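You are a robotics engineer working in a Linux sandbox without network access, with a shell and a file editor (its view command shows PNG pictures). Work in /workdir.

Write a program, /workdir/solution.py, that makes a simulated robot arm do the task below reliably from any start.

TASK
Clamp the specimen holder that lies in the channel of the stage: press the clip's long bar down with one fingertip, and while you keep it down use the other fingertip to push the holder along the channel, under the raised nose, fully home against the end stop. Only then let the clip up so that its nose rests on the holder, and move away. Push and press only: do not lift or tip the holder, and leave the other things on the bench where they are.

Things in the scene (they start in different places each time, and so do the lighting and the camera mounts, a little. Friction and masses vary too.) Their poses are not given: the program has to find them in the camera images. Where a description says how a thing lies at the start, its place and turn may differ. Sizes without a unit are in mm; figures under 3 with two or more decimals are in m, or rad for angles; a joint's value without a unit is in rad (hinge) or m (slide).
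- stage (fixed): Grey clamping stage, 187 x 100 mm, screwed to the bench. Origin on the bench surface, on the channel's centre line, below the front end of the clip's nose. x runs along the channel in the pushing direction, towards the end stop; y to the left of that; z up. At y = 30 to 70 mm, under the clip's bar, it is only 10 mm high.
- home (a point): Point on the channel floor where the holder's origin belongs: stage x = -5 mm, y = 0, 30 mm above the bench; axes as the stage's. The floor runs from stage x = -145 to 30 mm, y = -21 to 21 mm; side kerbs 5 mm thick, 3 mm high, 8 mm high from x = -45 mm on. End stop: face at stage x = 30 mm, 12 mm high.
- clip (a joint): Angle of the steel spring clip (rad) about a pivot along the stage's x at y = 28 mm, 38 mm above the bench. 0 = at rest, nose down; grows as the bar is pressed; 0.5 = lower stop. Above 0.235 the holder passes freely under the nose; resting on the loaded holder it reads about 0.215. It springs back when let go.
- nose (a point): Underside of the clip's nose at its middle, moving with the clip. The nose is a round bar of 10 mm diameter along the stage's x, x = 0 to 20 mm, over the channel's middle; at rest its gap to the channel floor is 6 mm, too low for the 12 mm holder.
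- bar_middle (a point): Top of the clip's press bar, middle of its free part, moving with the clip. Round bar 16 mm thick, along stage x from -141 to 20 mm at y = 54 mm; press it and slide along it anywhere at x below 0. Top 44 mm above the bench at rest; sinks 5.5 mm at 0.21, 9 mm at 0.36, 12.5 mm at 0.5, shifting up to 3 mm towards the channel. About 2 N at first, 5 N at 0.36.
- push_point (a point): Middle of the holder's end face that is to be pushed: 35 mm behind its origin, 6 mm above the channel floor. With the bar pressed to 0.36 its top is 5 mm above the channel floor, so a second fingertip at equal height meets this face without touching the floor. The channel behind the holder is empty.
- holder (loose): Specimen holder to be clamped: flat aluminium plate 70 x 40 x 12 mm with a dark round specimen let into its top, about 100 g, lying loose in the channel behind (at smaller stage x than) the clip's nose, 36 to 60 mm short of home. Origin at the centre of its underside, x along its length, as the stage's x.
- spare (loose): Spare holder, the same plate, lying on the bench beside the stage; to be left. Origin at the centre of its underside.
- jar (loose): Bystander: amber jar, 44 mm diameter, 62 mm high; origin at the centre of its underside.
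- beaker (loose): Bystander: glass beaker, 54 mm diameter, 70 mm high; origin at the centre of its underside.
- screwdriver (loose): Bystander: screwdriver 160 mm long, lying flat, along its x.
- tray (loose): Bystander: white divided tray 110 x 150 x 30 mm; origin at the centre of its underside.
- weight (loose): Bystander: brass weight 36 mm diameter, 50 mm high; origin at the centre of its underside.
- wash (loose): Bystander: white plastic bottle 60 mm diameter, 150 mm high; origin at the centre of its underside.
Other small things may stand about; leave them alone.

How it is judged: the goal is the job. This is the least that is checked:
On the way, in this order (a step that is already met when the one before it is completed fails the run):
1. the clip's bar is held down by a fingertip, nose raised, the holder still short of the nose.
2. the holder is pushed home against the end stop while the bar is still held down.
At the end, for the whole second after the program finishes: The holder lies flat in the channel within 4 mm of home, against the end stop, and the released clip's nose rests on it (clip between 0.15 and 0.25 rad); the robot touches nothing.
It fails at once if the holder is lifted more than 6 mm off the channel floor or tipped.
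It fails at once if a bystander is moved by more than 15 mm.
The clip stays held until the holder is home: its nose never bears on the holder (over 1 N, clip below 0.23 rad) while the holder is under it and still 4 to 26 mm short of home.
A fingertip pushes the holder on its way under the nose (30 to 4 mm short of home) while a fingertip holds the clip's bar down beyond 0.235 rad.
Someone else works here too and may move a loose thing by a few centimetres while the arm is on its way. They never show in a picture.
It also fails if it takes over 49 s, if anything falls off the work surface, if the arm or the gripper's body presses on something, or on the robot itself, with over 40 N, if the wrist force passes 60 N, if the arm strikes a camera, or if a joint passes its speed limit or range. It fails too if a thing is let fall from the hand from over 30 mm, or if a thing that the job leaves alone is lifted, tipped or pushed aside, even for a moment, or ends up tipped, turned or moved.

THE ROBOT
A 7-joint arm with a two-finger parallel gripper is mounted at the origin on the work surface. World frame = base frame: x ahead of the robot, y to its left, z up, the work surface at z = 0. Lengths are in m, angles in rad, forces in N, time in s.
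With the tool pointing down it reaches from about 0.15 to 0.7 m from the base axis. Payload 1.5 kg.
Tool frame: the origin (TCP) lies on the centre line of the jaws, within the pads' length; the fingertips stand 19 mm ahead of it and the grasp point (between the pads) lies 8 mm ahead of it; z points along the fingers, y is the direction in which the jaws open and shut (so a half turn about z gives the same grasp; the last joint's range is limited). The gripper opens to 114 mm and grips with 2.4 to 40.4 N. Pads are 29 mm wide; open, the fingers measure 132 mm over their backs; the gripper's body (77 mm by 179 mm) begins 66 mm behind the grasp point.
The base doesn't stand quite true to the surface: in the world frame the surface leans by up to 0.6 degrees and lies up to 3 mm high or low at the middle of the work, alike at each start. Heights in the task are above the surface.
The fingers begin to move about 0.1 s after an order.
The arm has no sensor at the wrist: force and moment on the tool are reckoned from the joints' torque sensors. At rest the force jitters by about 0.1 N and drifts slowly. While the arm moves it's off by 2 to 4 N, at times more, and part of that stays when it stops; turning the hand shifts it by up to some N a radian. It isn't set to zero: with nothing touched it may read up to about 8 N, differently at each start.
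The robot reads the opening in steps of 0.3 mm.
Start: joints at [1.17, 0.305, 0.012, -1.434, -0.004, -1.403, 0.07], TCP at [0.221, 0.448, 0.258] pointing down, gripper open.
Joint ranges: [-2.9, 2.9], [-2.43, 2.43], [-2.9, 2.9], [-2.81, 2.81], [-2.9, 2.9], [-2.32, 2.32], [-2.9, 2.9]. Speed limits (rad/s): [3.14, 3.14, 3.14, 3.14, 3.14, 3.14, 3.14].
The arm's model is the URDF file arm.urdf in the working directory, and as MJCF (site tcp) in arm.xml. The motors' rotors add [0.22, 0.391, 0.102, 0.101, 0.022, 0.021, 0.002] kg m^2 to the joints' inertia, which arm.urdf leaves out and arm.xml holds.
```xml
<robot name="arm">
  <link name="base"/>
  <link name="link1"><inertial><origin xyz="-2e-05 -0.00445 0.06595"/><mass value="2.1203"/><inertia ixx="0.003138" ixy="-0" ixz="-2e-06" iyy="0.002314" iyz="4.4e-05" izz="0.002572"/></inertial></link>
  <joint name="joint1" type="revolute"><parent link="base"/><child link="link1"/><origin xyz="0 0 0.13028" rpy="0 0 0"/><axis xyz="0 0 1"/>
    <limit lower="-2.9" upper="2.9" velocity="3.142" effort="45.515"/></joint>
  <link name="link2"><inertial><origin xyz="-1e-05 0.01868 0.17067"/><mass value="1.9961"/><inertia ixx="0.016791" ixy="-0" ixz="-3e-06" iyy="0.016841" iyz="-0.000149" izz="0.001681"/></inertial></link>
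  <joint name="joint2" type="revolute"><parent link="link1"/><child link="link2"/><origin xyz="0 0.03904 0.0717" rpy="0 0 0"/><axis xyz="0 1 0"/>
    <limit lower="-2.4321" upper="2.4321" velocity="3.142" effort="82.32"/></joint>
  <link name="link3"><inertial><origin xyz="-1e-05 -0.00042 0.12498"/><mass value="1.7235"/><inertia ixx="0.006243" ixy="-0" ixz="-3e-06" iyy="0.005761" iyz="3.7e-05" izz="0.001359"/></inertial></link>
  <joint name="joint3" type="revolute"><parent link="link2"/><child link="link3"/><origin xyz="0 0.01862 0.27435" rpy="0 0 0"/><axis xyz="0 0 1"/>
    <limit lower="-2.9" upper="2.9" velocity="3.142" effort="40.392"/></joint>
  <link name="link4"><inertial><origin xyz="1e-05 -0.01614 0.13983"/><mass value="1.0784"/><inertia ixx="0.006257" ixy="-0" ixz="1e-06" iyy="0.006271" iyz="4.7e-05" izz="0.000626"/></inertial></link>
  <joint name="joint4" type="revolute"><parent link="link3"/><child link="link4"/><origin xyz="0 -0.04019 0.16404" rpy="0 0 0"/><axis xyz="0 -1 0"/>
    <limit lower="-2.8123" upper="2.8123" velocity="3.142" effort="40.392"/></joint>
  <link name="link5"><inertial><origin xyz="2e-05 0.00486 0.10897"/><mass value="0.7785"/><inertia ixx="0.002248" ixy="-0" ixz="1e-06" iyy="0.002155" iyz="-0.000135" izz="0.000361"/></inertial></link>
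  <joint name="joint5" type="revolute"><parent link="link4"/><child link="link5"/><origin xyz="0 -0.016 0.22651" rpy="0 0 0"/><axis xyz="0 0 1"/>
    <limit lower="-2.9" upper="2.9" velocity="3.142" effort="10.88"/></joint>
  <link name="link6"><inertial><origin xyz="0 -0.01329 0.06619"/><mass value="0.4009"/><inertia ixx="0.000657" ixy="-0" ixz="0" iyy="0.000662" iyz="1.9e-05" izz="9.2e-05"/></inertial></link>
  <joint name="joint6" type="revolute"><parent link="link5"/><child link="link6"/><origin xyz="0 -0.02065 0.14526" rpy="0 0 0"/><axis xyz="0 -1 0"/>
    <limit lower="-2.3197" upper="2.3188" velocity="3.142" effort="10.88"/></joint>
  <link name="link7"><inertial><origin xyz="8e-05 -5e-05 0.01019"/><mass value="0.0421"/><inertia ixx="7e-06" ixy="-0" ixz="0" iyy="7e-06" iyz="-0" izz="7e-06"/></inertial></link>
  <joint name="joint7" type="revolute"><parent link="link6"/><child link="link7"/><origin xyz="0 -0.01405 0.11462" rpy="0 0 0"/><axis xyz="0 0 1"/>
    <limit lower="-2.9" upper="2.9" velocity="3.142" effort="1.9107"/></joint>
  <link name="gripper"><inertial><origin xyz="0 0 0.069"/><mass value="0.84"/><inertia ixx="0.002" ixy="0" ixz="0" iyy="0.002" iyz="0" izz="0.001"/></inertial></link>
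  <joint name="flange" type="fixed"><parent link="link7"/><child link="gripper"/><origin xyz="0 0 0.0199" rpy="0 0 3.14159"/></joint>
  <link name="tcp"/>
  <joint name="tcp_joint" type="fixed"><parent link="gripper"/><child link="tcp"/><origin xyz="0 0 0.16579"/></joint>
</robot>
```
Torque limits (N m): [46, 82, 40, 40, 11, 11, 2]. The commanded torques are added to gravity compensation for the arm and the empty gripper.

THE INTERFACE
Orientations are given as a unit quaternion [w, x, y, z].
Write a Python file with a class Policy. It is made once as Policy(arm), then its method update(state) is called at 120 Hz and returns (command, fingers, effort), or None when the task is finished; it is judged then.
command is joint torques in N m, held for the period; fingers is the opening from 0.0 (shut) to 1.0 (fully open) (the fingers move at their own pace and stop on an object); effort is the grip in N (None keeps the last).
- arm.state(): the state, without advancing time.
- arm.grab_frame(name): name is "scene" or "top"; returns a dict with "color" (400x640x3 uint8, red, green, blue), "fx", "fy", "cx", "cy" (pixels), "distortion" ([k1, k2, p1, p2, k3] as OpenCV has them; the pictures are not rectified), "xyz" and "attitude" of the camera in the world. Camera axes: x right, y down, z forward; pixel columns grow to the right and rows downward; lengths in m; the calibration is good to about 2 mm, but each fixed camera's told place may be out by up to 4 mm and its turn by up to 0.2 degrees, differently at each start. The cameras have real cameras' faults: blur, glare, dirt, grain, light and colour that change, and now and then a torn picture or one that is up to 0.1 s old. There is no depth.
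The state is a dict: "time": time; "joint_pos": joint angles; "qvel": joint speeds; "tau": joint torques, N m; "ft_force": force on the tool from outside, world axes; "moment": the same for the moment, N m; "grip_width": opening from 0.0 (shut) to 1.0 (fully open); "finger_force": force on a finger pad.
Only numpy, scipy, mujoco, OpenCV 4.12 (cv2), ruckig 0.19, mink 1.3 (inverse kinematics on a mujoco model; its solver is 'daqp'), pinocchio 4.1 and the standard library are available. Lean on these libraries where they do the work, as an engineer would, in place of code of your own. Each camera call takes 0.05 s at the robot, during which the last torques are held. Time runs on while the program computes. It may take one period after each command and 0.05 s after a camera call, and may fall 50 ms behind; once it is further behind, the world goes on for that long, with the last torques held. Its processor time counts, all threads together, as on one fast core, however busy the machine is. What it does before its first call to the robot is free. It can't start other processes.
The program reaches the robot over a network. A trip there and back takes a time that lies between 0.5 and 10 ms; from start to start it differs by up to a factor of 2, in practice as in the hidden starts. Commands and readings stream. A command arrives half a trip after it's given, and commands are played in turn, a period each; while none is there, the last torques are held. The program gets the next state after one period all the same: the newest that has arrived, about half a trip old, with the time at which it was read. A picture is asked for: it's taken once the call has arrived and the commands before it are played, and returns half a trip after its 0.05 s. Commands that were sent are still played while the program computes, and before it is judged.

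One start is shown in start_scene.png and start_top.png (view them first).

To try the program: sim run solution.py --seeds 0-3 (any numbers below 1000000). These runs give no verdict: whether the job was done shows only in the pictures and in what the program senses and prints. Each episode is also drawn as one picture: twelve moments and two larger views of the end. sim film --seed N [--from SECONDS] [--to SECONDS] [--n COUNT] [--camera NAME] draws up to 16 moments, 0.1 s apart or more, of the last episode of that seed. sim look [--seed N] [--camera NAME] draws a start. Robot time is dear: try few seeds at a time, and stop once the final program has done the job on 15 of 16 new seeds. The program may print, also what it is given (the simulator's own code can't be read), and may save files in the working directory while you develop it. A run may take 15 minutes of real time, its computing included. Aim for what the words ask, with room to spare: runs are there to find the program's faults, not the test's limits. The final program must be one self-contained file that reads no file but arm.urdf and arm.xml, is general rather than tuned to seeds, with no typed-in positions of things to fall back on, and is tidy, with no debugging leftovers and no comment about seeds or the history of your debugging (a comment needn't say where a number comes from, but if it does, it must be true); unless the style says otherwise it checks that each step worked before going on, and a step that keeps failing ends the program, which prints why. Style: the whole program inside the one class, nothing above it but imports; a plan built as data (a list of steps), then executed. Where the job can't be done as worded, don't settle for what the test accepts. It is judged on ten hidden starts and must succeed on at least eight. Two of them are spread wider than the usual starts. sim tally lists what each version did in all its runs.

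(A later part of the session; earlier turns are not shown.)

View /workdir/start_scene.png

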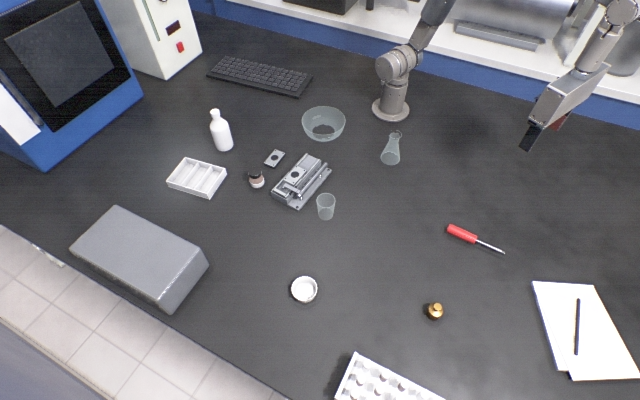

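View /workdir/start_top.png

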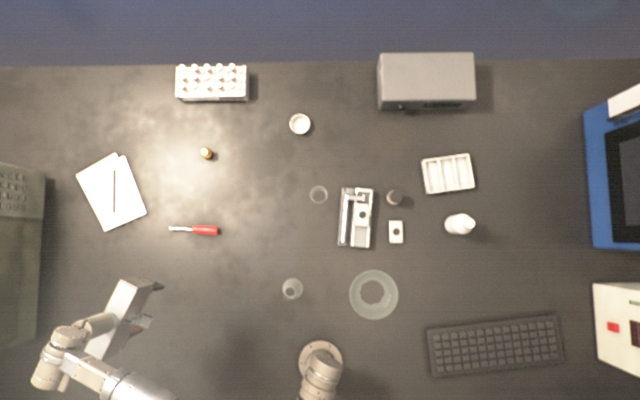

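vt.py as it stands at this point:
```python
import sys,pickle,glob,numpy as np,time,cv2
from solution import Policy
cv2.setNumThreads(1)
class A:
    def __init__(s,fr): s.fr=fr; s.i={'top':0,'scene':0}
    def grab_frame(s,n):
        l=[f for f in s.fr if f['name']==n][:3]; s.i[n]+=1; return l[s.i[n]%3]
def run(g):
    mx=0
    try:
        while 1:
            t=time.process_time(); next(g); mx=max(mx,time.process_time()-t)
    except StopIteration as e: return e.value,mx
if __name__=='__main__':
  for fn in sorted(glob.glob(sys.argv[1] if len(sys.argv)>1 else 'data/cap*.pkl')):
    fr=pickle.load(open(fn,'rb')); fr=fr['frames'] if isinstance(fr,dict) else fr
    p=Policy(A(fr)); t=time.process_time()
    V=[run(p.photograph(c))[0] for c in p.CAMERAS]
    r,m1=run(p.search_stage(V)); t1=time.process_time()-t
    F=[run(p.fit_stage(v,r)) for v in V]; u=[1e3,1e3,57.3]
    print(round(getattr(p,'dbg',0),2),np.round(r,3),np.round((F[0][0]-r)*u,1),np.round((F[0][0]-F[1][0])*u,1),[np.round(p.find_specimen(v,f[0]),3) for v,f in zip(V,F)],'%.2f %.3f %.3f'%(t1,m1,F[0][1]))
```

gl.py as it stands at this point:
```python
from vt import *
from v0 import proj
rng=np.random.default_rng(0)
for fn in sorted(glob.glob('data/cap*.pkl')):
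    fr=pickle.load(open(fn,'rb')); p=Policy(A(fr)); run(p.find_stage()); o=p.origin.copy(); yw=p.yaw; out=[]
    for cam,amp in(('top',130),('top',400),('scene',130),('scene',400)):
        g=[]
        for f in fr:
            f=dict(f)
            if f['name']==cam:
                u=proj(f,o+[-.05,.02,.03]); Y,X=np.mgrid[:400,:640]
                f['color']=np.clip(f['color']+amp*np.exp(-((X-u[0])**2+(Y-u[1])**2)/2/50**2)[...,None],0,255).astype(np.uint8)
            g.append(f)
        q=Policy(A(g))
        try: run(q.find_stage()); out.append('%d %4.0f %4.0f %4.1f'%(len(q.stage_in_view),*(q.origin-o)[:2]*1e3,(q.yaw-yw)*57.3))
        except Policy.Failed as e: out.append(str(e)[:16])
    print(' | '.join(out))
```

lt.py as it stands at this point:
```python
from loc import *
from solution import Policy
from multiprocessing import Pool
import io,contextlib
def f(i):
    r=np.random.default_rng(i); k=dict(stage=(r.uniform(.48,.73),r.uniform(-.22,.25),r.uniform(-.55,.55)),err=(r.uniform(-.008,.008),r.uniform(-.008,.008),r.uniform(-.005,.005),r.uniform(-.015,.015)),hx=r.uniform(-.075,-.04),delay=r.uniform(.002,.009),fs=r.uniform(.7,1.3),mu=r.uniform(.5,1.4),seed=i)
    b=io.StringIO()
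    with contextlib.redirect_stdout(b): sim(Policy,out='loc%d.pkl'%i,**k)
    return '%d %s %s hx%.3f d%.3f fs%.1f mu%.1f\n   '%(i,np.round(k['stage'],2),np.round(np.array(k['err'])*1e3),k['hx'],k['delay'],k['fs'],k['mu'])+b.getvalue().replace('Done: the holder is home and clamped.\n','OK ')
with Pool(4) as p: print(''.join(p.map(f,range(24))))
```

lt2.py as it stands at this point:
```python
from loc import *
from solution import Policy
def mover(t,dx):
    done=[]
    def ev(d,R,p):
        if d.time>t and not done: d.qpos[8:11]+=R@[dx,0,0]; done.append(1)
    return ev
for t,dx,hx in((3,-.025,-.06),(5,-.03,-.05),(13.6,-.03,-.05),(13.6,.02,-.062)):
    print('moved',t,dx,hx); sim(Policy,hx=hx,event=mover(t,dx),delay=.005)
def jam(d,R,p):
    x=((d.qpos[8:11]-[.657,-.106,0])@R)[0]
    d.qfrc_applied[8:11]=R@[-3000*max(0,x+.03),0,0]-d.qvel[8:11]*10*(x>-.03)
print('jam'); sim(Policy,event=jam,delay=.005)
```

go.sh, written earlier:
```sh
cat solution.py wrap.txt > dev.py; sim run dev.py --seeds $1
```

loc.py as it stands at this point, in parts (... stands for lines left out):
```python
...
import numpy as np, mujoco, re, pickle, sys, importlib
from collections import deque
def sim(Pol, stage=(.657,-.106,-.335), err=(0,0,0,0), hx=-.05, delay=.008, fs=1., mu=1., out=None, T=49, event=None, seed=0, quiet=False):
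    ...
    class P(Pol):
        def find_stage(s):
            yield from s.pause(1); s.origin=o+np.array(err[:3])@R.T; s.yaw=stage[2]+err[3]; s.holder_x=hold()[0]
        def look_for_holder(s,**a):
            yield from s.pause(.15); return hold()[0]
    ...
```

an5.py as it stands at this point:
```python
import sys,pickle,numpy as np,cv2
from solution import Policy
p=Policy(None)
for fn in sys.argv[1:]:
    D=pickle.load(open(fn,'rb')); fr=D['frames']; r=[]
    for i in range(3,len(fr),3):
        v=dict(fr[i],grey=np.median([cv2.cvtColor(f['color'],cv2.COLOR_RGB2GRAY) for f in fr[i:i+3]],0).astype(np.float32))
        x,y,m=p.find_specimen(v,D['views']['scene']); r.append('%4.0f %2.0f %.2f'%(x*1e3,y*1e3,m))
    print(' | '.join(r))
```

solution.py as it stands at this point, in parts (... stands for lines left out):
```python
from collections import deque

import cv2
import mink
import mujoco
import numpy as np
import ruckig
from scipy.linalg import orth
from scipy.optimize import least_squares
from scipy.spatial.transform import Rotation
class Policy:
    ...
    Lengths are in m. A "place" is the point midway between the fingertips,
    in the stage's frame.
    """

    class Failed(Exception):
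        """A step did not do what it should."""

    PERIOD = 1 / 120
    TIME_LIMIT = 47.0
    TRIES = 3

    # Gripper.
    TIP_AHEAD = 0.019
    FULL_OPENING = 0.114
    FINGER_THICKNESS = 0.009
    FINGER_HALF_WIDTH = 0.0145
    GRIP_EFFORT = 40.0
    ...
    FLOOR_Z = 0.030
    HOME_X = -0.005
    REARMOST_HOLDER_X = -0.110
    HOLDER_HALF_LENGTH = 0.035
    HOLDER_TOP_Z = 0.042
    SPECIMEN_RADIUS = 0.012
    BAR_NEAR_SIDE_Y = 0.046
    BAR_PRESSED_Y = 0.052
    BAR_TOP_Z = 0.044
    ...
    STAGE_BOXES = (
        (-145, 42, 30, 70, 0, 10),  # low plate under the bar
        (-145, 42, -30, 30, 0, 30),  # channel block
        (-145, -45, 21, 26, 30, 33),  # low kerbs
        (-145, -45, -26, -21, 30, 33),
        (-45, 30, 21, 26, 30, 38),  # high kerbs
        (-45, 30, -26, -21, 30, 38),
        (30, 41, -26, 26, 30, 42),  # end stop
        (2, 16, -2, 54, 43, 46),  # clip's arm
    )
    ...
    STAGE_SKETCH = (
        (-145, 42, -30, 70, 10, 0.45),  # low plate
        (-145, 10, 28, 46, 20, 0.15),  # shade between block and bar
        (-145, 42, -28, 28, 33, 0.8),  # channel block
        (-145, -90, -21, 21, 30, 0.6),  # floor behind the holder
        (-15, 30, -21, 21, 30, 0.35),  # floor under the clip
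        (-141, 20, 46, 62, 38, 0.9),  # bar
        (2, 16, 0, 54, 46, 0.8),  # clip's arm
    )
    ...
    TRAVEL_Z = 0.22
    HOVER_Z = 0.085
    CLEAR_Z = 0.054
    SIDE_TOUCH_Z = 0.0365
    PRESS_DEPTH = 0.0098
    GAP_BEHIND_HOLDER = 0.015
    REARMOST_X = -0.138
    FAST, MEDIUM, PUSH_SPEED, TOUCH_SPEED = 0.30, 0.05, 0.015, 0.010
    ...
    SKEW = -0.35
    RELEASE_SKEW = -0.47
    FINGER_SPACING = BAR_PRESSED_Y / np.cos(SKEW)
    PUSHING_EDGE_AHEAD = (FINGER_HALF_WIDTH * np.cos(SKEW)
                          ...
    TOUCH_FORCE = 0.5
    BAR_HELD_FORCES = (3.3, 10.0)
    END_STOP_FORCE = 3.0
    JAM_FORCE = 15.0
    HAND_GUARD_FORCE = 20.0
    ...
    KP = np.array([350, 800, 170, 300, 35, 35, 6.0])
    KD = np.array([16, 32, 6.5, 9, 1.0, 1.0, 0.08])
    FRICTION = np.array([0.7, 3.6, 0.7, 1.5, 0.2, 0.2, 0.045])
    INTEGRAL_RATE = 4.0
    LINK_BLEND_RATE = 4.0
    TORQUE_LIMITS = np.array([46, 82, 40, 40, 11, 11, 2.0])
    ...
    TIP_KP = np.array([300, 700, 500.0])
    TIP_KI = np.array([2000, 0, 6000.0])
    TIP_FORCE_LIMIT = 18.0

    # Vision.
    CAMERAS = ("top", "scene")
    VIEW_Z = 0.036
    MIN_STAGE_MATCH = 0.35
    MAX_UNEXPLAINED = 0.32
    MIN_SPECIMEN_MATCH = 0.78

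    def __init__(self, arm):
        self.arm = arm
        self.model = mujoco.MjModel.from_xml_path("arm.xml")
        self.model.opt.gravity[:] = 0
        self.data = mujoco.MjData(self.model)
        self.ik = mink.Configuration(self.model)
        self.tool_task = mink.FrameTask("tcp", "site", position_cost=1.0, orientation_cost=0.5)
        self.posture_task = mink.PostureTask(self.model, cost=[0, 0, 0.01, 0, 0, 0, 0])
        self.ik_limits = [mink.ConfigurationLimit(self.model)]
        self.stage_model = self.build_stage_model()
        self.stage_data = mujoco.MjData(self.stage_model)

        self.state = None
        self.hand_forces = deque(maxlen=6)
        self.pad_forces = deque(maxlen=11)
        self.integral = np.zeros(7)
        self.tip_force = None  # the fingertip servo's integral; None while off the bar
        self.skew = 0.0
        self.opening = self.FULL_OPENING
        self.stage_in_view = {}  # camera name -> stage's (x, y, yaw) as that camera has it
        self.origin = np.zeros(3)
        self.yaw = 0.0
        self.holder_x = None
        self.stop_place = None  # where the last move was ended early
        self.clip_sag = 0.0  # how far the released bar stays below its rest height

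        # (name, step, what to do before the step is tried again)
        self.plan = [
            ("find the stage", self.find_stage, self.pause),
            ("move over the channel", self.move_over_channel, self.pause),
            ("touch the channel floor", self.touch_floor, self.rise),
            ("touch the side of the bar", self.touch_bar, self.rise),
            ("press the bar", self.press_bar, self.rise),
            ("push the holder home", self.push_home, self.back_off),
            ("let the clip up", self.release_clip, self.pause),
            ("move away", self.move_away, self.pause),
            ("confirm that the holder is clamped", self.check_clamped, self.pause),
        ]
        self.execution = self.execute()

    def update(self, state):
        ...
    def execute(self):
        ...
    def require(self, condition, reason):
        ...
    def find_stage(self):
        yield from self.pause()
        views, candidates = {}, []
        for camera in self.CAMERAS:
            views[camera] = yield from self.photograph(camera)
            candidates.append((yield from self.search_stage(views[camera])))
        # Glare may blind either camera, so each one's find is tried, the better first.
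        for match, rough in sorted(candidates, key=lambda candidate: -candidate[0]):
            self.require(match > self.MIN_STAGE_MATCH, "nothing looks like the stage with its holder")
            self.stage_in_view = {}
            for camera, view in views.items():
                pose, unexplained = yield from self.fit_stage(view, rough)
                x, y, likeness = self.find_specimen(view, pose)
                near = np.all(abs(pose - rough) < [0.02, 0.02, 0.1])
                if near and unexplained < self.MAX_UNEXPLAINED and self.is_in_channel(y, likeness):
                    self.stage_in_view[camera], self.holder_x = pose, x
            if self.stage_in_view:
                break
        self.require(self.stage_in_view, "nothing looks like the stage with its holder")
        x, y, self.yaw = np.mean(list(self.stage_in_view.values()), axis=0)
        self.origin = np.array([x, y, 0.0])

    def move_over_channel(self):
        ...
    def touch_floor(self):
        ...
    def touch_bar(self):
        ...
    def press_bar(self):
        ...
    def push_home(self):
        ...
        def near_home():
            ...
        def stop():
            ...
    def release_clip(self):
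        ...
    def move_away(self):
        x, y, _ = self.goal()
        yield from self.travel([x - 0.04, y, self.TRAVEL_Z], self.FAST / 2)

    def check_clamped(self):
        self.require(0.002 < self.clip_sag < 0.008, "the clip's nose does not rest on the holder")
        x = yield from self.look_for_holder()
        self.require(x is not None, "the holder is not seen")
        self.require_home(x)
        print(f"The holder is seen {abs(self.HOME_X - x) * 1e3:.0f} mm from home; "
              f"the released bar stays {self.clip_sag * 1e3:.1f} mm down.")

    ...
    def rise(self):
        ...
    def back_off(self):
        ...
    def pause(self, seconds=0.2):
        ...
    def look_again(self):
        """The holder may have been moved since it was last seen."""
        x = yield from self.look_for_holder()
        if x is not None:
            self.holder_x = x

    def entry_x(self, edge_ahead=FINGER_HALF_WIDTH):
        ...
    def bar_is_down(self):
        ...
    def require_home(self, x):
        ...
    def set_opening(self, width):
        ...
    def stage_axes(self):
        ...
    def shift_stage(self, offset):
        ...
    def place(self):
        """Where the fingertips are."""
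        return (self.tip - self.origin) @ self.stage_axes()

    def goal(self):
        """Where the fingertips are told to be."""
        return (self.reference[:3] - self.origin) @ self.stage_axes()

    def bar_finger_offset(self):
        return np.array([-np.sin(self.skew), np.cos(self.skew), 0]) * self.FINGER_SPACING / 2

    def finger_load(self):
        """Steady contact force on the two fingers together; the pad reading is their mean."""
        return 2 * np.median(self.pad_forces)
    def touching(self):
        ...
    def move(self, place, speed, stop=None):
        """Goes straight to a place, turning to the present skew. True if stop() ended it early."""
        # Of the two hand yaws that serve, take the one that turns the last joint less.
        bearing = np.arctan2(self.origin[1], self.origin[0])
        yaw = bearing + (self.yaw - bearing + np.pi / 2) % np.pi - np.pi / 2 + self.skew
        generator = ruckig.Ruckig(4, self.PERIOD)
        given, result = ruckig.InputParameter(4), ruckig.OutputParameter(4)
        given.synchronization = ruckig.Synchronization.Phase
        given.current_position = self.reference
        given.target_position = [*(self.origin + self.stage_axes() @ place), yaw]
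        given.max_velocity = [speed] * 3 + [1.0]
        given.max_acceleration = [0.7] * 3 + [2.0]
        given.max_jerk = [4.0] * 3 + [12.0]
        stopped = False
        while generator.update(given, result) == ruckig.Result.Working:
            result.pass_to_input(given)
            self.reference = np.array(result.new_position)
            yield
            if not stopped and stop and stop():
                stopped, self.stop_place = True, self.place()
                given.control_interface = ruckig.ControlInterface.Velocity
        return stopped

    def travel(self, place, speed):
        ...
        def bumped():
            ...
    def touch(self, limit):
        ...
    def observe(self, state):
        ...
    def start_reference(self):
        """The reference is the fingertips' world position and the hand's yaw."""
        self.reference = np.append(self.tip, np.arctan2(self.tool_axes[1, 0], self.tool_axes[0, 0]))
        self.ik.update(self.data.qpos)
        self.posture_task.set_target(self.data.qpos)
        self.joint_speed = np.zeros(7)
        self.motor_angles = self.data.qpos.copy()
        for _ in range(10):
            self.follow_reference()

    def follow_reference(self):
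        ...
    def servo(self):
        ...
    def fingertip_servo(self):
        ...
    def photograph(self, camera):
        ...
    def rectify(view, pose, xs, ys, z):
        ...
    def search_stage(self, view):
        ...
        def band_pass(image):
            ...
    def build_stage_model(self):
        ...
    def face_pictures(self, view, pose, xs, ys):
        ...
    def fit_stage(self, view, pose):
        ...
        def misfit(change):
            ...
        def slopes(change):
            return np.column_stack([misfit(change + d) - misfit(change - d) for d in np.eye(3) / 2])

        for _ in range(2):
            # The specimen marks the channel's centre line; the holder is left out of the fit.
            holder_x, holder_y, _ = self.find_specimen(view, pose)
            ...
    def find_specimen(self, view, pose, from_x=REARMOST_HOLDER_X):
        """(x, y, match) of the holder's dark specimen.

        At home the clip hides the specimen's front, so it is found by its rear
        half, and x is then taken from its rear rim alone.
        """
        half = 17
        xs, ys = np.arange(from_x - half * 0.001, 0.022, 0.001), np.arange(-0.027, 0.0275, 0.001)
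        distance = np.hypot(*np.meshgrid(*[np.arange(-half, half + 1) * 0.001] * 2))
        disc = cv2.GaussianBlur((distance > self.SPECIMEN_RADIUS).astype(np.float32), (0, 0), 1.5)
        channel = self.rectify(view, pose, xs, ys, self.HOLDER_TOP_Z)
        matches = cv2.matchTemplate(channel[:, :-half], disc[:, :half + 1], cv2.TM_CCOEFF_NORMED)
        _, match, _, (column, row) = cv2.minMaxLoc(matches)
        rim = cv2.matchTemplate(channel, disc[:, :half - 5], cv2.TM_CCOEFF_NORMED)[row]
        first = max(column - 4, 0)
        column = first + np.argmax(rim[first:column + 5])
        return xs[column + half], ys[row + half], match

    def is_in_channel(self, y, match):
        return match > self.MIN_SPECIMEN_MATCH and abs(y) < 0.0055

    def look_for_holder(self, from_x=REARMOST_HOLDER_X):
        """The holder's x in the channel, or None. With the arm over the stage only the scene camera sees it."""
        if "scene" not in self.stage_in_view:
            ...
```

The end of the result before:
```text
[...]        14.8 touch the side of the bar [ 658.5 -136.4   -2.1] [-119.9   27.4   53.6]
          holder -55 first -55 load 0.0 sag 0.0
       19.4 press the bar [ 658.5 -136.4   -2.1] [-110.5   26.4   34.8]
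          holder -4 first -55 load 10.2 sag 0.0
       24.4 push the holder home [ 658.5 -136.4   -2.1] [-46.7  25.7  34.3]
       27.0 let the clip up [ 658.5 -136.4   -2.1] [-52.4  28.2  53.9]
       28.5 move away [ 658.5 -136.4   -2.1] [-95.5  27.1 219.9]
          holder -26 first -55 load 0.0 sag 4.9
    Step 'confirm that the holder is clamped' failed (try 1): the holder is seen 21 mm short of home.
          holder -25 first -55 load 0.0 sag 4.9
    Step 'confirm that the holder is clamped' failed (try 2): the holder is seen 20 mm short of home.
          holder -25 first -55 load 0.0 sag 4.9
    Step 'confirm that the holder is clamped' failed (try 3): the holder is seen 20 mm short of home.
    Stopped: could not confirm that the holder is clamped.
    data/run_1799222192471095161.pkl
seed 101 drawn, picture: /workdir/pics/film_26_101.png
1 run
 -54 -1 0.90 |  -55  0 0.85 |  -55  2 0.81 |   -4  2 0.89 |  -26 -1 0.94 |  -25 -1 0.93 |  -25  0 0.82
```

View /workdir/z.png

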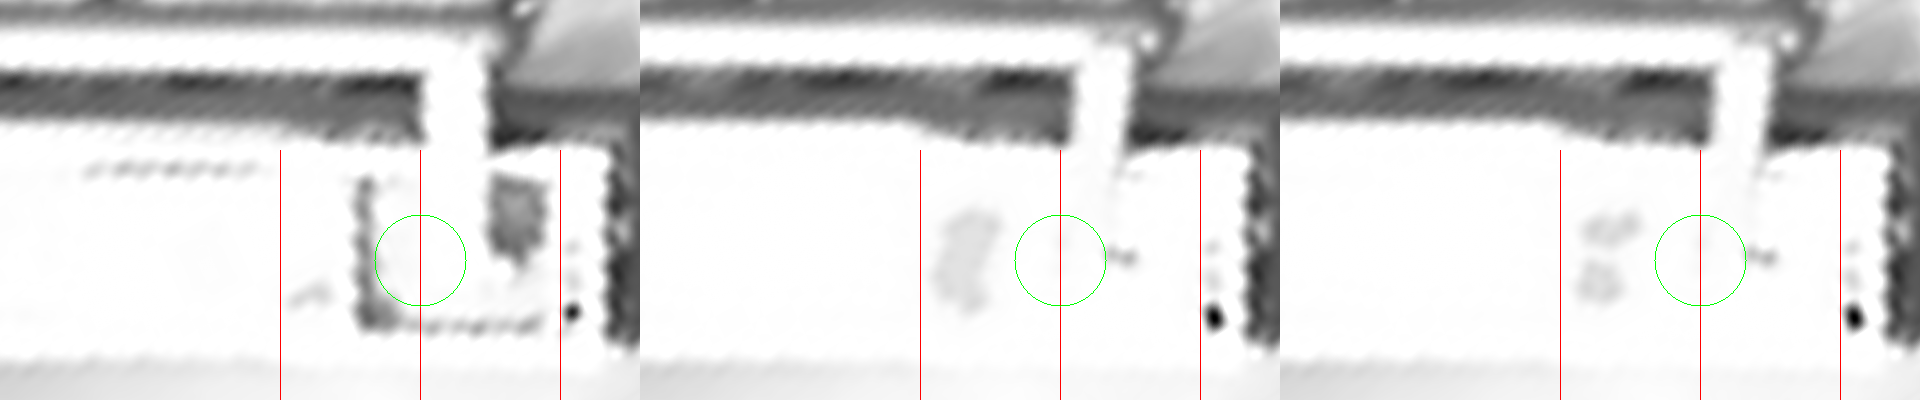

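```bash
cd /workdir; python - <<'E'
s=open('solution.py').read()
def rep(a,b):
    global s
    assert a in s,a
    s=s.replace(a,b)
def between(a,b,new):
    global s
    i=s.index(a); j=s.index(b,i); s=s[:i]+new+s[j:]
rep("from collections import deque","from collections import deque, namedtuple")
rep('''    PERIOD = 1 / 120''','''    Specimen = namedtuple("Specimen", "x y match contrast")

    PERIOD = 1 / 120''')
rep("    MIN_SPECIMEN_MATCH = 0.78\n","    MIN_SPECIMEN_MATCH = 0.78\n    MIN_SPECIMEN_CONTRAST = 35.0  # grey levels\n")
between("            self.stage_in_view = {}\n            for camera","        x, y, self.yaw = np.mean",'''            self.stage_in_view, specimens = {}, []
            for camera, view in views.items():
                pose, unexplained = yield from self.fit_stage(view, rough)
                specimen = self.find_specimen(view, pose)
                near = np.all(abs(pose - rough) < [0.02, 0.02, 0.1])
                if near and unexplained < self.MAX_UNEXPLAINED and self.is_in_channel(specimen):
                    self.stage_in_view[camera] = pose
                    specimens.append(specimen)
            if specimens:
                break
        self.require(specimens, "nothing looks like the stage with its holder")
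        self.holder_x = max(specimens, key=lambda specimen: specimen.contrast).x
''')
rep("holder_x, holder_y, _ = self.find_specimen(view, pose)","holder_x, holder_y, *_ = self.find_specimen(view, pose)")
rep('"""(x, y, match) of the holder\'s dark specimen.','"""The best match for the holder\'s dark specimen in the channel.')
rep("        rim = cv2","""        patch = channel[row:row + 2 * half + 1, column:column + half + 1]
        contrast = match * patch.std() / disc[:, :half + 1].std()
        rim = cv2""")
rep("return xs[column + half], ys[row + half], match","return self.Specimen(xs[column + half], ys[row + half], match, contrast)")
s=s[:s.index("    def is_in_channel")]+'''    def is_in_channel(self, specimen):
        return specimen.match > self.MIN_SPECIMEN_MATCH and abs(specimen.y) < 0.0055

    def look_for_holder(self, cameras=("scene",), from_x=REARMOST_HOLDER_X):
        """The holder's x in the channel from the clearest view, or None if no view is clear.

        With the arm over the stage only the scene camera can see it.
        """
        x, best_contrast = None, self.MIN_SPECIMEN_CONTRAST
        for camera, pose in self.stage_in_view.items():
            if camera in cameras:
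                view = yield from self.photograph(camera)
                specimen = self.find_specimen(view, pose, from_x)
                if self.is_in_channel(specimen) and specimen.contrast > best_contrast:
                    x, best_contrast = specimen.x, specimen.contrast
        return x
'''
rep('''        x = yield from self.look_for_holder()
        self.require(x is not None, "the holder is not seen")''','''        x = yield from self.look_for_holder(self.CAMERAS)
        self.require(x is not None, "the holder is not seen")''')
rep('''        yield from self.travel([x - 0.04, y, self.TRAVEL_Z], self.FAST / 2)
''','''        yield from self.travel([x, y, self.TRAVEL_Z], self.FAST / 2)
        # Back where it started, the arm hides the stage from neither camera.
        self.skew = self.parking[3] - self.square_yaw()
        yield from self.travel((self.parking[:3] - self.origin) @ self.stage_axes(), self.FAST)
''')
between("        # Of the two hand yaws","        generator = ruckig","        yaw = self.square_yaw() + self.skew\n")
rep("    def bar_finger_offset",'''    def square_yaw(self):
        """Of the two hand yaws with the jaws across the channel, the one that turns the last joint less."""
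        bearing = np.arctan2(self.origin[1], self.origin[0])
        return bearing + (self.yaw - bearing + np.pi / 2) % np.pi - np.pi / 2

    def bar_finger_offset''')
rep("        self.ik.update(self.data.qpos)\n","        self.parking = self.reference.copy()\n        self.ik.update(self.data.qpos)\n")
open('solution.py','w').write(s)
w=open('wrap.txt').read().replace("look_for_holder(s,**k):","look_for_holder(s,*a,**k):").replace("super().look_for_holder(**k)","super().look_for_holder(*a,**k)"); open('wrap.txt','w').write(w)
w=open('loc.py').read().replace("look_for_holder(s,**a)","look_for_holder(s,*b,**a)"); open('loc.py','w').write(w)
w=open('an5.py').read().replace("x,y,m=p","x,y,m,c=p").replace("%.2f'%(x*1e3,y*1e3,m)","%.2f %3.0f'%(x*1e3,y*1e3,m,c)"); open('an5.py','w').write(w)
E
export OMP_NUM_THREADS=1; python an5.py data/run_*; python vt.py | grep -o '\[array.*\]'; python gl.py | grep -c nothing; python lt.py | grep -e '^OK' -e fail -e Stop | sort | cut -c1-60 | sed -n '1p;$p;/fail/p'; python lt2.py | grep -v seen
```

```text
 -47 -1 0.99 146 |  -47 -1 0.99 140 |  -47 -1 0.98 127 |   -6 -2 0.99 152
 -58 -2 0.98 106 |  -58 -2 0.98 105 |  -58 -2 0.97  70 |   -6  0 0.88  67 |   -6 -1 0.96  94
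 -51 -1 0.99 137 |  -52 -1 0.99 138 |  -52 -1 0.99 134 |   -6  1 0.90  82 |   -6  0 0.99 139
 -49 -2 0.99  47 |  -50 -1 0.99  78 |  -50 -1 0.99  87 |   -5  0 0.96 114 |   -5 -2 0.99 116
 -63  0 0.99 124 |  -63  0 0.99 120 |  -63  0 0.99 114 |   -6  0 0.96 109 |   -6  0 0.98 114
 -54 -1 0.90   1 |  -55  0 0.85   8 |  -55  2 0.81  27 |   -4  2 0.89  82 |  -26 -1 0.94  31 |  -25 -1 0.93  28 |  -25  0 0.82  25
1
OK t 26.5 holder x -5.3 lift 0.0 clip end 0.200 min-while-un
OK t 30.4 holder x -5.2 lift 0.1 clip end 0.200 min-while-un
moved 3 -0.025 -0.06
Done: the holder is home and clamped.
t 30.2 holder x -5.0 lift 0.0 clip end 0.200 min-while-under 0.381 maxff 5.6
moved 5 -0.03 -0.05
Step 'touch the channel floor' failed (try 1): met something 12 mm above the floor.
Done: the holder is home and clamped.
t 32.7 holder x -5.1 lift 0.1 clip end 0.200 min-while-under 0.379 maxff 5.6
moved 13.6 -0.03 -0.05
Step 'press the bar' failed (try 1): a finger came down on something rigid.
Done: the holder is home and clamped.
t 33.2 holder x -5.1 lift 0.1 clip end 0.200 min-while-under 0.378 maxff 6.4
moved 13.6 0.02 -0.062
Done: the holder is home and clamped.
t 28.4 holder x -5.1 lift 0.1 clip end 0.200 min-while-under 0.377 maxff 5.5
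jam
Step 'push the holder home' failed (try 1): the end stop was not met where it should be.
Step 'push the holder home' failed (try 2): the end stop was not met where it should be.
Step 'push the holder home' failed (try 3): the end stop was not met where it should be.
Stopped: could not push the holder home.
t 24.7 holder x -28.8 lift 0.3 clip end 0.375 min-while-under 0.365 maxff 8.9
Traceback (most recent call last):
  File "/workdir/vt.py", line 19, in <module>
    r,m1=run(p.search_stage(V)); t1=time.process_time()-t
         ~~~^^^^^^^^^^^^^^^^^^^
  File "/workdir/vt.py", line 12, in run
    t=time.process_time(); next(g); mx=max(mx,time.process_time()-t)
                           ~~~~^^^
  File "/workdir/solution.py", line 533, in search_stage
    bench = band_pass(self.rectify(view, (0, 0, 0), xs, ys, self.VIEW_Z))
                      ~~~~~~~~~~~~^^^^^^^^^^^^^^^^^^^^^^^^^^^^^^^^^^^^^^
  File "/workdir/solution.py", line 514, in rectify
    to_camera = Rotation.from_quat(np.roll(view["attitude"], -1)).inv()
                                           ~~~~^^^^^^^^^^^^
TypeError: list indices must be integers or slices, not str
```

```bash
cd /workdir; sed -i 's/MIN_SPECIMEN_CONTRAST = 35.0/MIN_SPECIMEN_CONTRAST = 45.0/' solution.py; sim run solution.py --seeds 101 ; sim run solution.py --seeds 200-203
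```

```text
seed 101: ran (32.99 s)
  peaks (forces smoothed over 0.04 s; joint_speed as a share of its limit): {'wrist_N': 12.13, 'joint_speed': 0.27}
  printed:
    The holder is seen 2 mm from home; the released bar stays 4.9 mm down.
    Done: the holder is home and clamped.
seed 101 drawn, picture: /workdir/pics/film_27_101.png
1 run
seed 200: ran (31.63 s)
  peaks (forces smoothed over 0.04 s; joint_speed as a share of its limit): {'wrist_N': 12.73, 'joint_speed': 0.24}
  printed:
    The holder is seen 2 mm from home; the released bar stays 4.9 mm down.
    Done: the holder is home and clamped.
seed 201: ran (32.1 s)
  peaks (forces smoothed over 0.04 s; joint_speed as a share of its limit): {'wrist_N': 12.88, 'joint_speed': 0.27}
  printed:
    The holder is seen 4 mm from home; the released bar stays 4.9 mm down.
    Done: the holder is home and clamped.
seed 202: ran (32.49 s)
  peaks (forces smoothed over 0.04 s; joint_speed as a share of its limit): {'wrist_N': 13.83, 'joint_speed': 0.28}
  printed:
    The holder is seen 1 mm from home; the released bar stays 4.9 mm down.
    Done: the holder is home and clamped.
seed 203: ran (31.22 s)
  peaks (forces smoothed over 0.04 s; joint_speed as a share of its limit): {'wrist_N': 12.92, 'joint_speed': 0.25}
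  printed:
    The holder is seen 3 mm from home; the released bar stays 4.8 mm down.
    Done: the holder is home and clamped.
seed 200 drawn, picture: /workdir/pics/film_31_200.png
seed 201 drawn, picture: /workdir/pics/film_31_201.png
seed 202 drawn, picture: /workdir/pics/film_31_202.png
seed 203 drawn, picture: /workdir/pics/film_31_203.png
4 run
```

```bash
cd /workdir; sh go.sh 201 | tee out.txt; cat > an7.py <<'E'
import sys,pickle,numpy as np,cv2
from solution import Policy
p=Policy(None); D=pickle.load(open(sys.argv[1],'rb')); fr=D['frames']; r=[]
for i in (len(fr)-9,len(fr)-6,len(fr)-3):
    v=dict(fr[i],grey=np.median([cv2.cvtColor(f['color'],cv2.COLOR_RGB2GRAY) for f in fr[i:i+3]],0).astype(np.float32)); pose=D['views'][v['name']]
    print(v['name'],np.round(p.find_specimen(v,pose),3))
    im=Policy.rectify(v,pose,np.arange(-.11,.05,.00025),np.arange(-.035,.065,.00025),.042)[::-1]
    im=cv2.cvtColor(np.clip(im,0,255).astype(np.uint8),cv2.COLOR_GRAY2BGR)
    for x in(-40,-5,30): cv2.line(im,((x+110)*4,150),((x+110)*4,400),(0,0,255))
    cv2.circle(im,(420,260),48,(0,255,0)); r.append(im)
cv2.imwrite('z.png',np.hstack(r))
E
python an7.py $(grep -o 'data/run.*pkl' out.txt)
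```

View /workdir/z.png

View /workdir/pics/film_31_201.png

```text
seed 201: ran (32.18 s, 0.08 s of it while the program computed)
  peaks (forces smoothed over 0.04 s; joint_speed as a share of its limit): {'wrist_N': 12.88, 'joint_speed': 0.27}
  printed:
        2.7 find the stage [680.4 -66.    0. ] [-427.4  544.2  234.8]
        6.3 move over the channel [680.4 -66.    0. ] [-106.9   -0.2   85.2]
          holder -47 first -45 load 0.0 sag 0.0
       10.2 touch the channel floor [680.4 -66.   -1.8] [-111.4   -0.6   30. ]
       14.6 touch the side of the bar [680.5 -67.5  -1.8] [-111.5   27.1   53.9]
          holder -48 first -47 load 0.0 sag 0.0
       19.2 press the bar [680.5 -67.5  -1.8] [-103.5   26.5   34.9]
          holder -5 first -48 load 10.8 sag 0.0
       23.8 push the holder home [680.5 -67.5  -1.8] [-44.5  25.7  34.3]
       26.5 let the clip up [680.5 -67.5  -1.8] [-50.3  28.1  53.9]
       30.2 move away [680.5 -67.5  -1.8] [-428.3  546.   236.4]
          holder -1 first -48 load 0.0 sag 4.9
    The holder is seen 4 mm from home; the released bar stays 4.9 mm down.
       30.8 confirm that the holder is clamped [680.5 -67.5  -1.8] [-426.2  544.8  236.4]
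    Done: the holder is home and clamped.
    data/run_1799222382352712585.pkl
seed 201 drawn, picture: /workdir/pics/film_32_201.png
1 run
scene [-5.00000e-03  1.00000e-03  9.80000e-01  1.39677e+02]
top [-1.00000e-03  2.00000e-03  9.65000e-01  1.05579e+02]
scene [-3.0000e-03  0.0000e+00  9.4200e-01  2.9948e+01]
```

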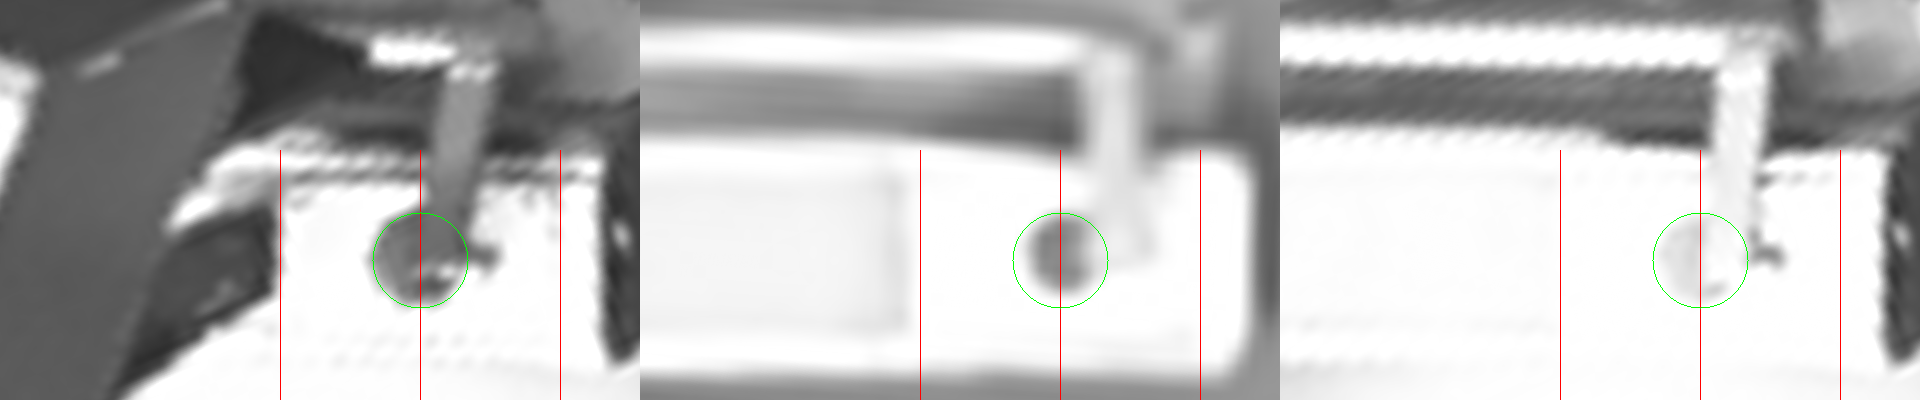

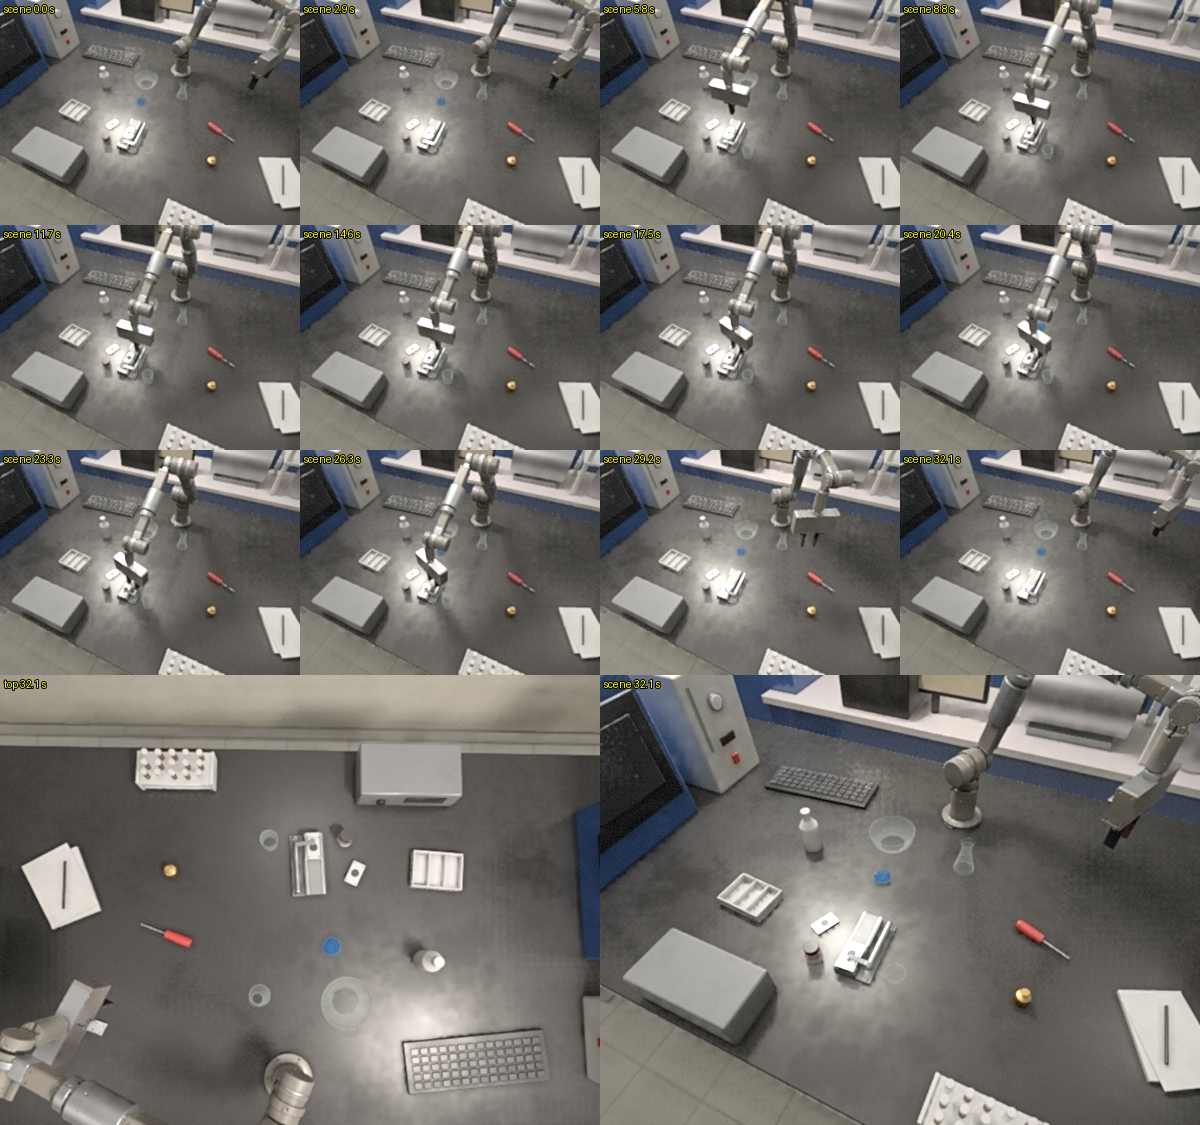

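```bash
cd /workdir; for s in 204-207 208-211 212-215; do sim run solution.py --seeds $s > o_$s.txt; grep -v -e drawn -e printed o_$s.txt; if grep -q -e Stopped -e Error o_$s.txt; then break; fi; done; sim tally solution.py
python - <<'E'
import glob,cv2,numpy as np,re
T=[]
for s in range(200,216):
    fs=sorted(glob.glob('pics/film_*_%d.png'%s))
    if not fs: continue
    im=cv2.imread(fs[0]); a=cv2.resize(im[60:200,40:260],None,fx=2,fy=2,interpolation=cv2.INTER_CUBIC); b=im[675+120:675+400,680:1120]; c=cv2.resize(im[785:925,200:420],None,fx=2,fy=2,interpolation=cv2.INTER_CUBIC)
    t=cv2.resize(np.hstack([a,b,c]),None,fx=.75,fy=.75,interpolation=cv2.INTER_AREA); cv2.putText(t,str(s),(3,15),0,.5,(0,255,255)); T.append(t)
if len(T)%2: T.append(T[0]*0)
cv2.imwrite('z.png',np.vstack([np.hstack(T[i:i+2]) for i in range(0,len(T),2)]))
E
```

View /workdir/z.png

```text
seed 204: ran (33.05 s)
  peaks (forces smoothed over 0.04 s; joint_speed as a share of its limit): {'wrist_N': 13.46, 'joint_speed': 0.24}
    The holder is seen 2 mm from home; the released bar stays 4.8 mm down.
    Done: the holder is home and clamped.
seed 205: ran (32.33 s)
  peaks (forces smoothed over 0.04 s; joint_speed as a share of its limit): {'wrist_N': 12.55, 'joint_speed': 0.27}
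    The holder is seen 0 mm from home; the released bar stays 4.8 mm down.
    Done: the holder is home and clamped.
seed 206: ran (31.83 s)
  peaks (forces smoothed over 0.04 s; joint_speed as a share of its limit): {'wrist_N': 11.93, 'joint_speed': 0.28}
    The holder is seen 4 mm from home; the released bar stays 4.9 mm down.
    Done: the holder is home and clamped.
seed 207: ran (32.07 s)
  peaks (forces smoothed over 0.04 s; joint_speed as a share of its limit): {'wrist_N': 13.51, 'joint_speed': 0.27}
    The holder is seen 1 mm from home; the released bar stays 4.8 mm down.
    Done: the holder is home and clamped.
4 run
seed 208: ran (31.51 s)
  peaks (forces smoothed over 0.04 s; joint_speed as a share of its limit): {'wrist_N': 12.44, 'joint_speed': 0.27}
    The holder is seen 4 mm from home; the released bar stays 5.0 mm down.
    Done: the holder is home and clamped.
seed 209: ran (33.0 s)
  peaks (forces smoothed over 0.04 s; joint_speed as a share of its limit): {'wrist_N': 11.81, 'joint_speed': 0.24}
    The holder is seen 1 mm from home; the released bar stays 4.9 mm down.
    Done: the holder is home and clamped.
seed 210: ran (32.68 s)
  peaks (forces smoothed over 0.04 s; joint_speed as a share of its limit): {'wrist_N': 11.69, 'joint_speed': 0.3}
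    The holder is seen 1 mm from home; the released bar stays 4.8 mm down.
    Done: the holder is home and clamped.
seed 211: ran (33.29 s)
  peaks (forces smoothed over 0.04 s; joint_speed as a share of its limit): {'wrist_N': 12.77, 'joint_speed': 0.27}
    The holder is seen 1 mm from home; the released bar stays 4.8 mm down.
    Done: the holder is home and clamped.
4 run
seed 212: ran (33.78 s)
  peaks (forces smoothed over 0.04 s; joint_speed as a share of its limit): {'wrist_N': 12.05, 'joint_speed': 0.3}
    The holder is seen 1 mm from home; the released bar stays 4.9 mm down.
    Done: the holder is home and clamped.
seed 213: ran (32.4 s)
  peaks (forces smoothed over 0.04 s; joint_speed as a share of its limit): {'wrist_N': 12.38, 'joint_speed': 0.25}
    The holder is seen 2 mm from home; the released bar stays 4.8 mm down.
    Done: the holder is home and clamped.
seed 214: ran (32.1 s)
  peaks (forces smoothed over 0.04 s; joint_speed as a share of its limit): {'wrist_N': 12.95, 'joint_speed': 0.27}
    The holder is seen 1 mm from home; the released bar stays 5.1 mm down.
    Done: the holder is home and clamped.
seed 215: ran (31.87 s)
  peaks (forces smoothed over 0.04 s; joint_speed as a share of its limit): {'wrist_N': 11.99, 'joint_speed': 0.27}
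    The holder is seen 2 mm from home; the released bar stays 5.1 mm down.
    Done: the holder is home and clamped.
4 run
version 1, cap.py: 4 runs, on seeds 0-3; peak wrist force 1 N, highest fall 0 mm, largest shift of a thing to be left alone 0 mm
version 2, cap.py: 12 runs, on seeds 4-15; peak wrist force 1 N, highest fall 0 mm, largest shift of a thing to be left alone 0 mm
version 3, dev.py: 1 runs, on seeds 0; peak wrist force 19 N, highest fall 0 mm, largest shift of a thing to be left alone 0 mm
version 4, dev.py: 1 runs, on seeds 1; peak wrist force 13 N, highest fall 0 mm, largest shift of a thing to be left alone 0 mm
version 5, dev.py: 3 runs, on seeds 2-4; peak wrist force 13 N, highest fall 0 mm, largest shift of a thing to be left alone 0 mm
version 6, solution.py: 4 runs, on seeds 100-103; peak wrist force 13 N, highest fall 0 mm, largest shift of a thing to be left alone 0 mm
version 7, dev.py: 1 runs, on seeds 101; peak wrist force 12 N, highest fall 0 mm, largest shift of a thing to be left alone 0 mm
version 8, solution.py as it stands: 17 runs, on seeds 101,200-215; peak wrist force 14 N, highest fall 0 mm, largest shift of a thing to be left alone 0 mm
version 9, dev.py: 1 runs, on seeds 201; peak wrist force 13 N, highest fall 0 mm, largest shift of a thing to be left alone 0 mm
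```

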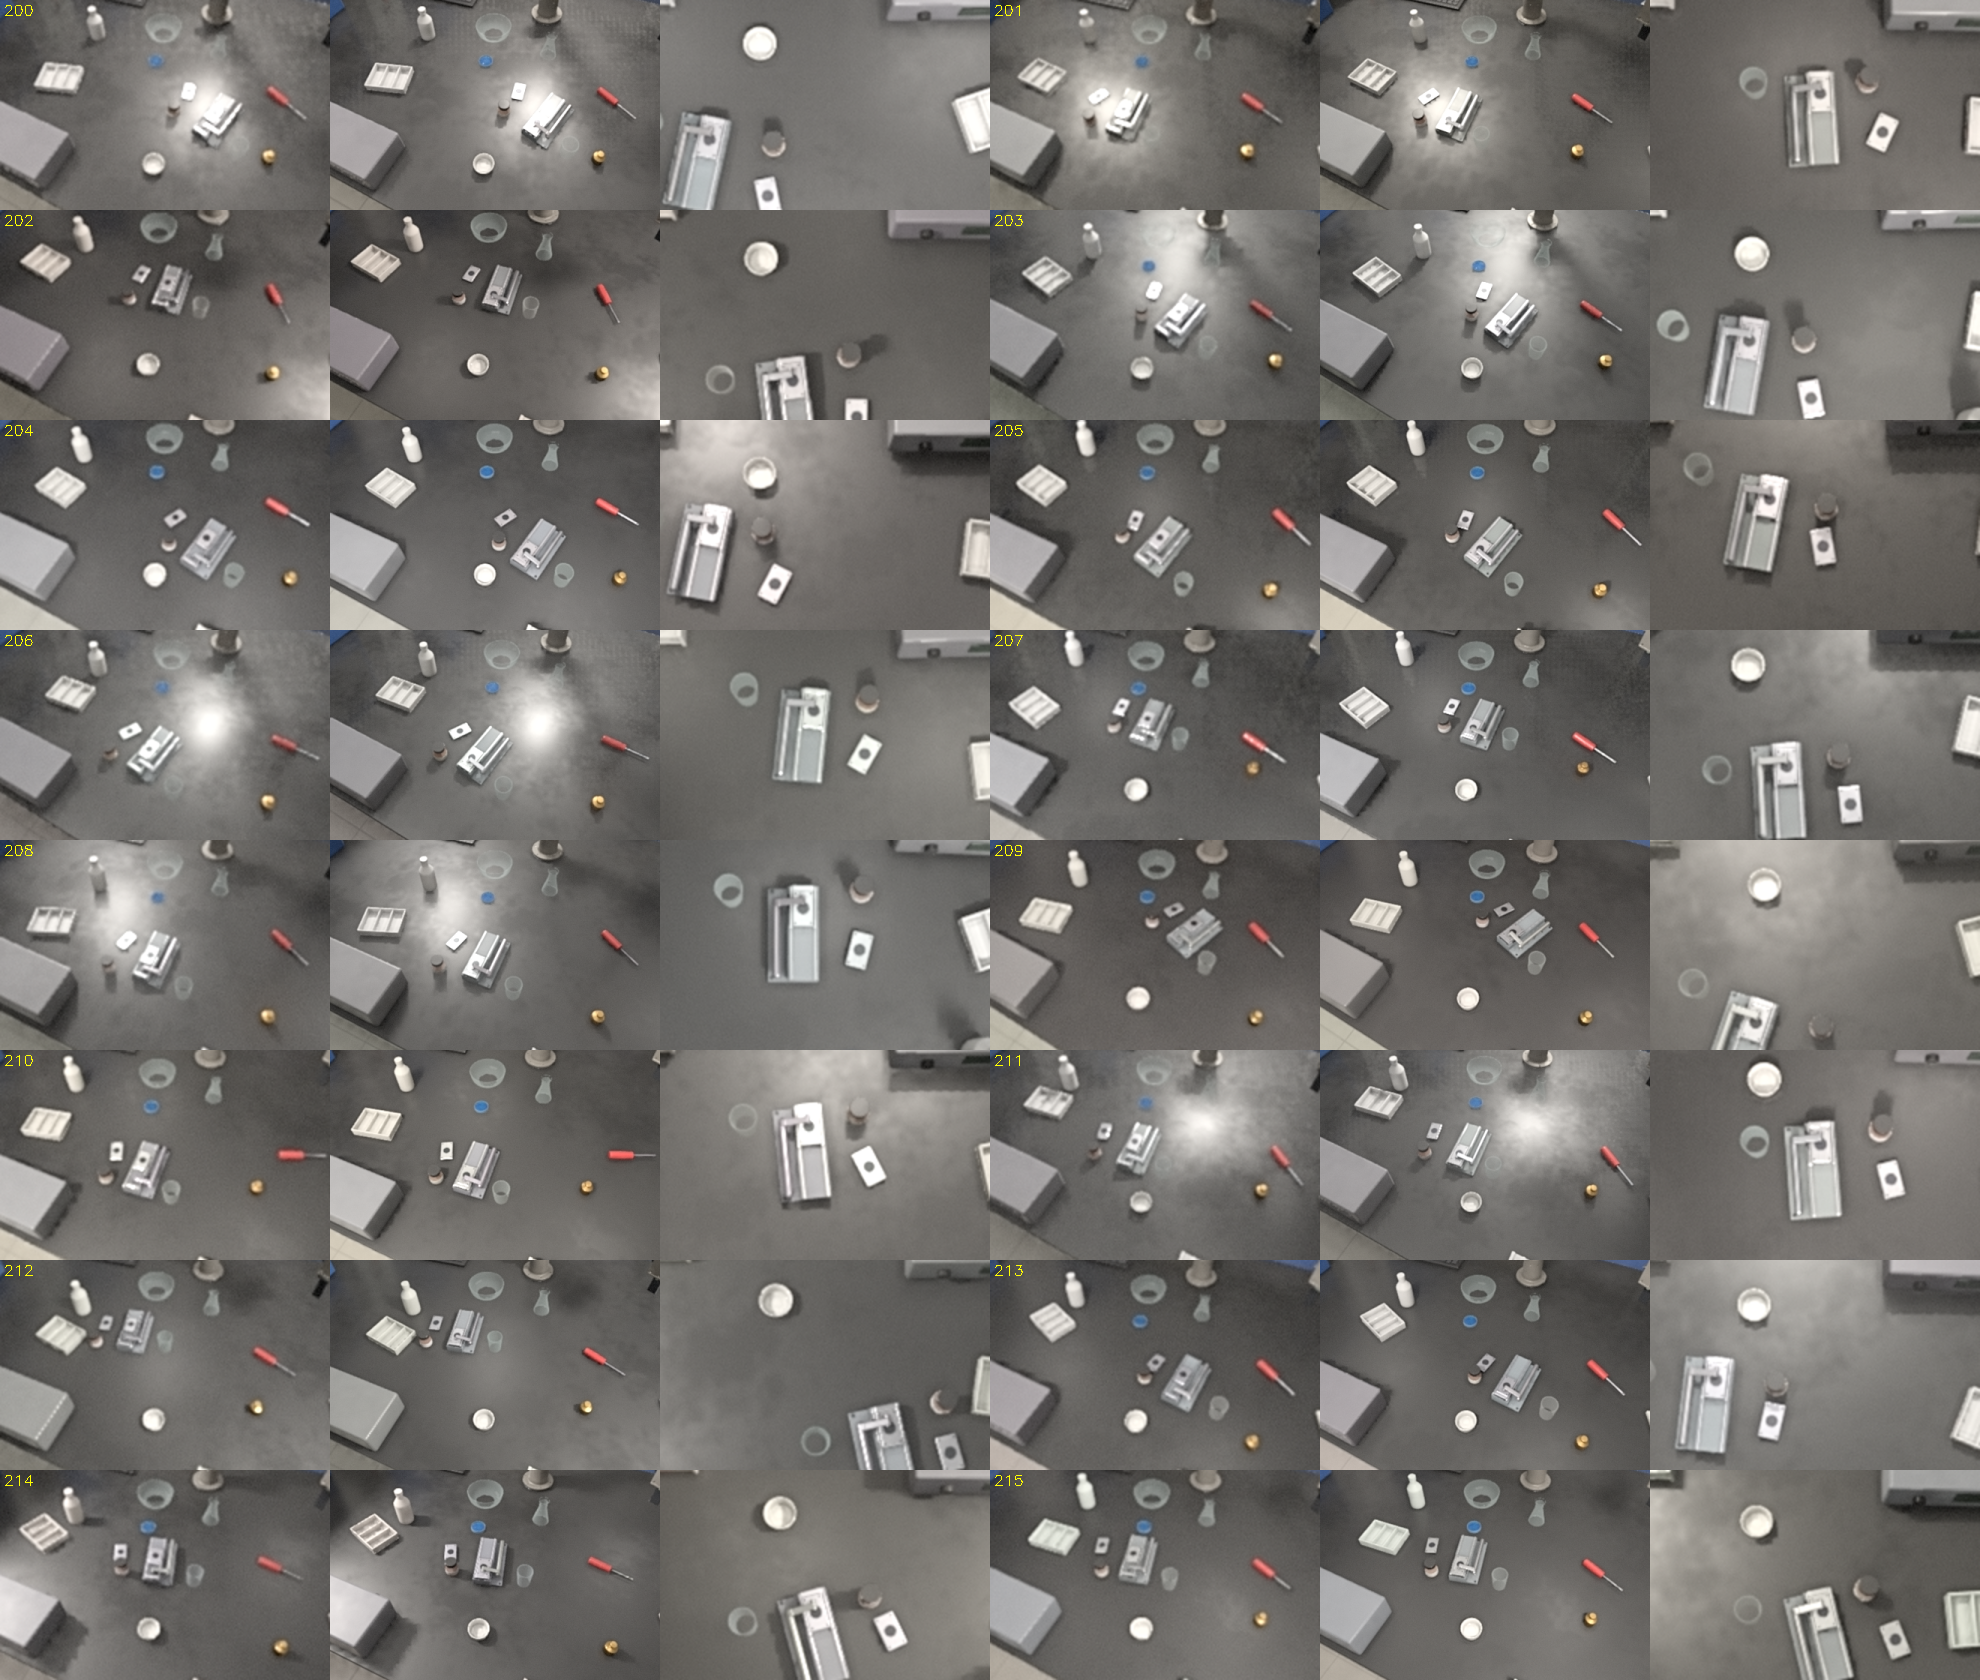

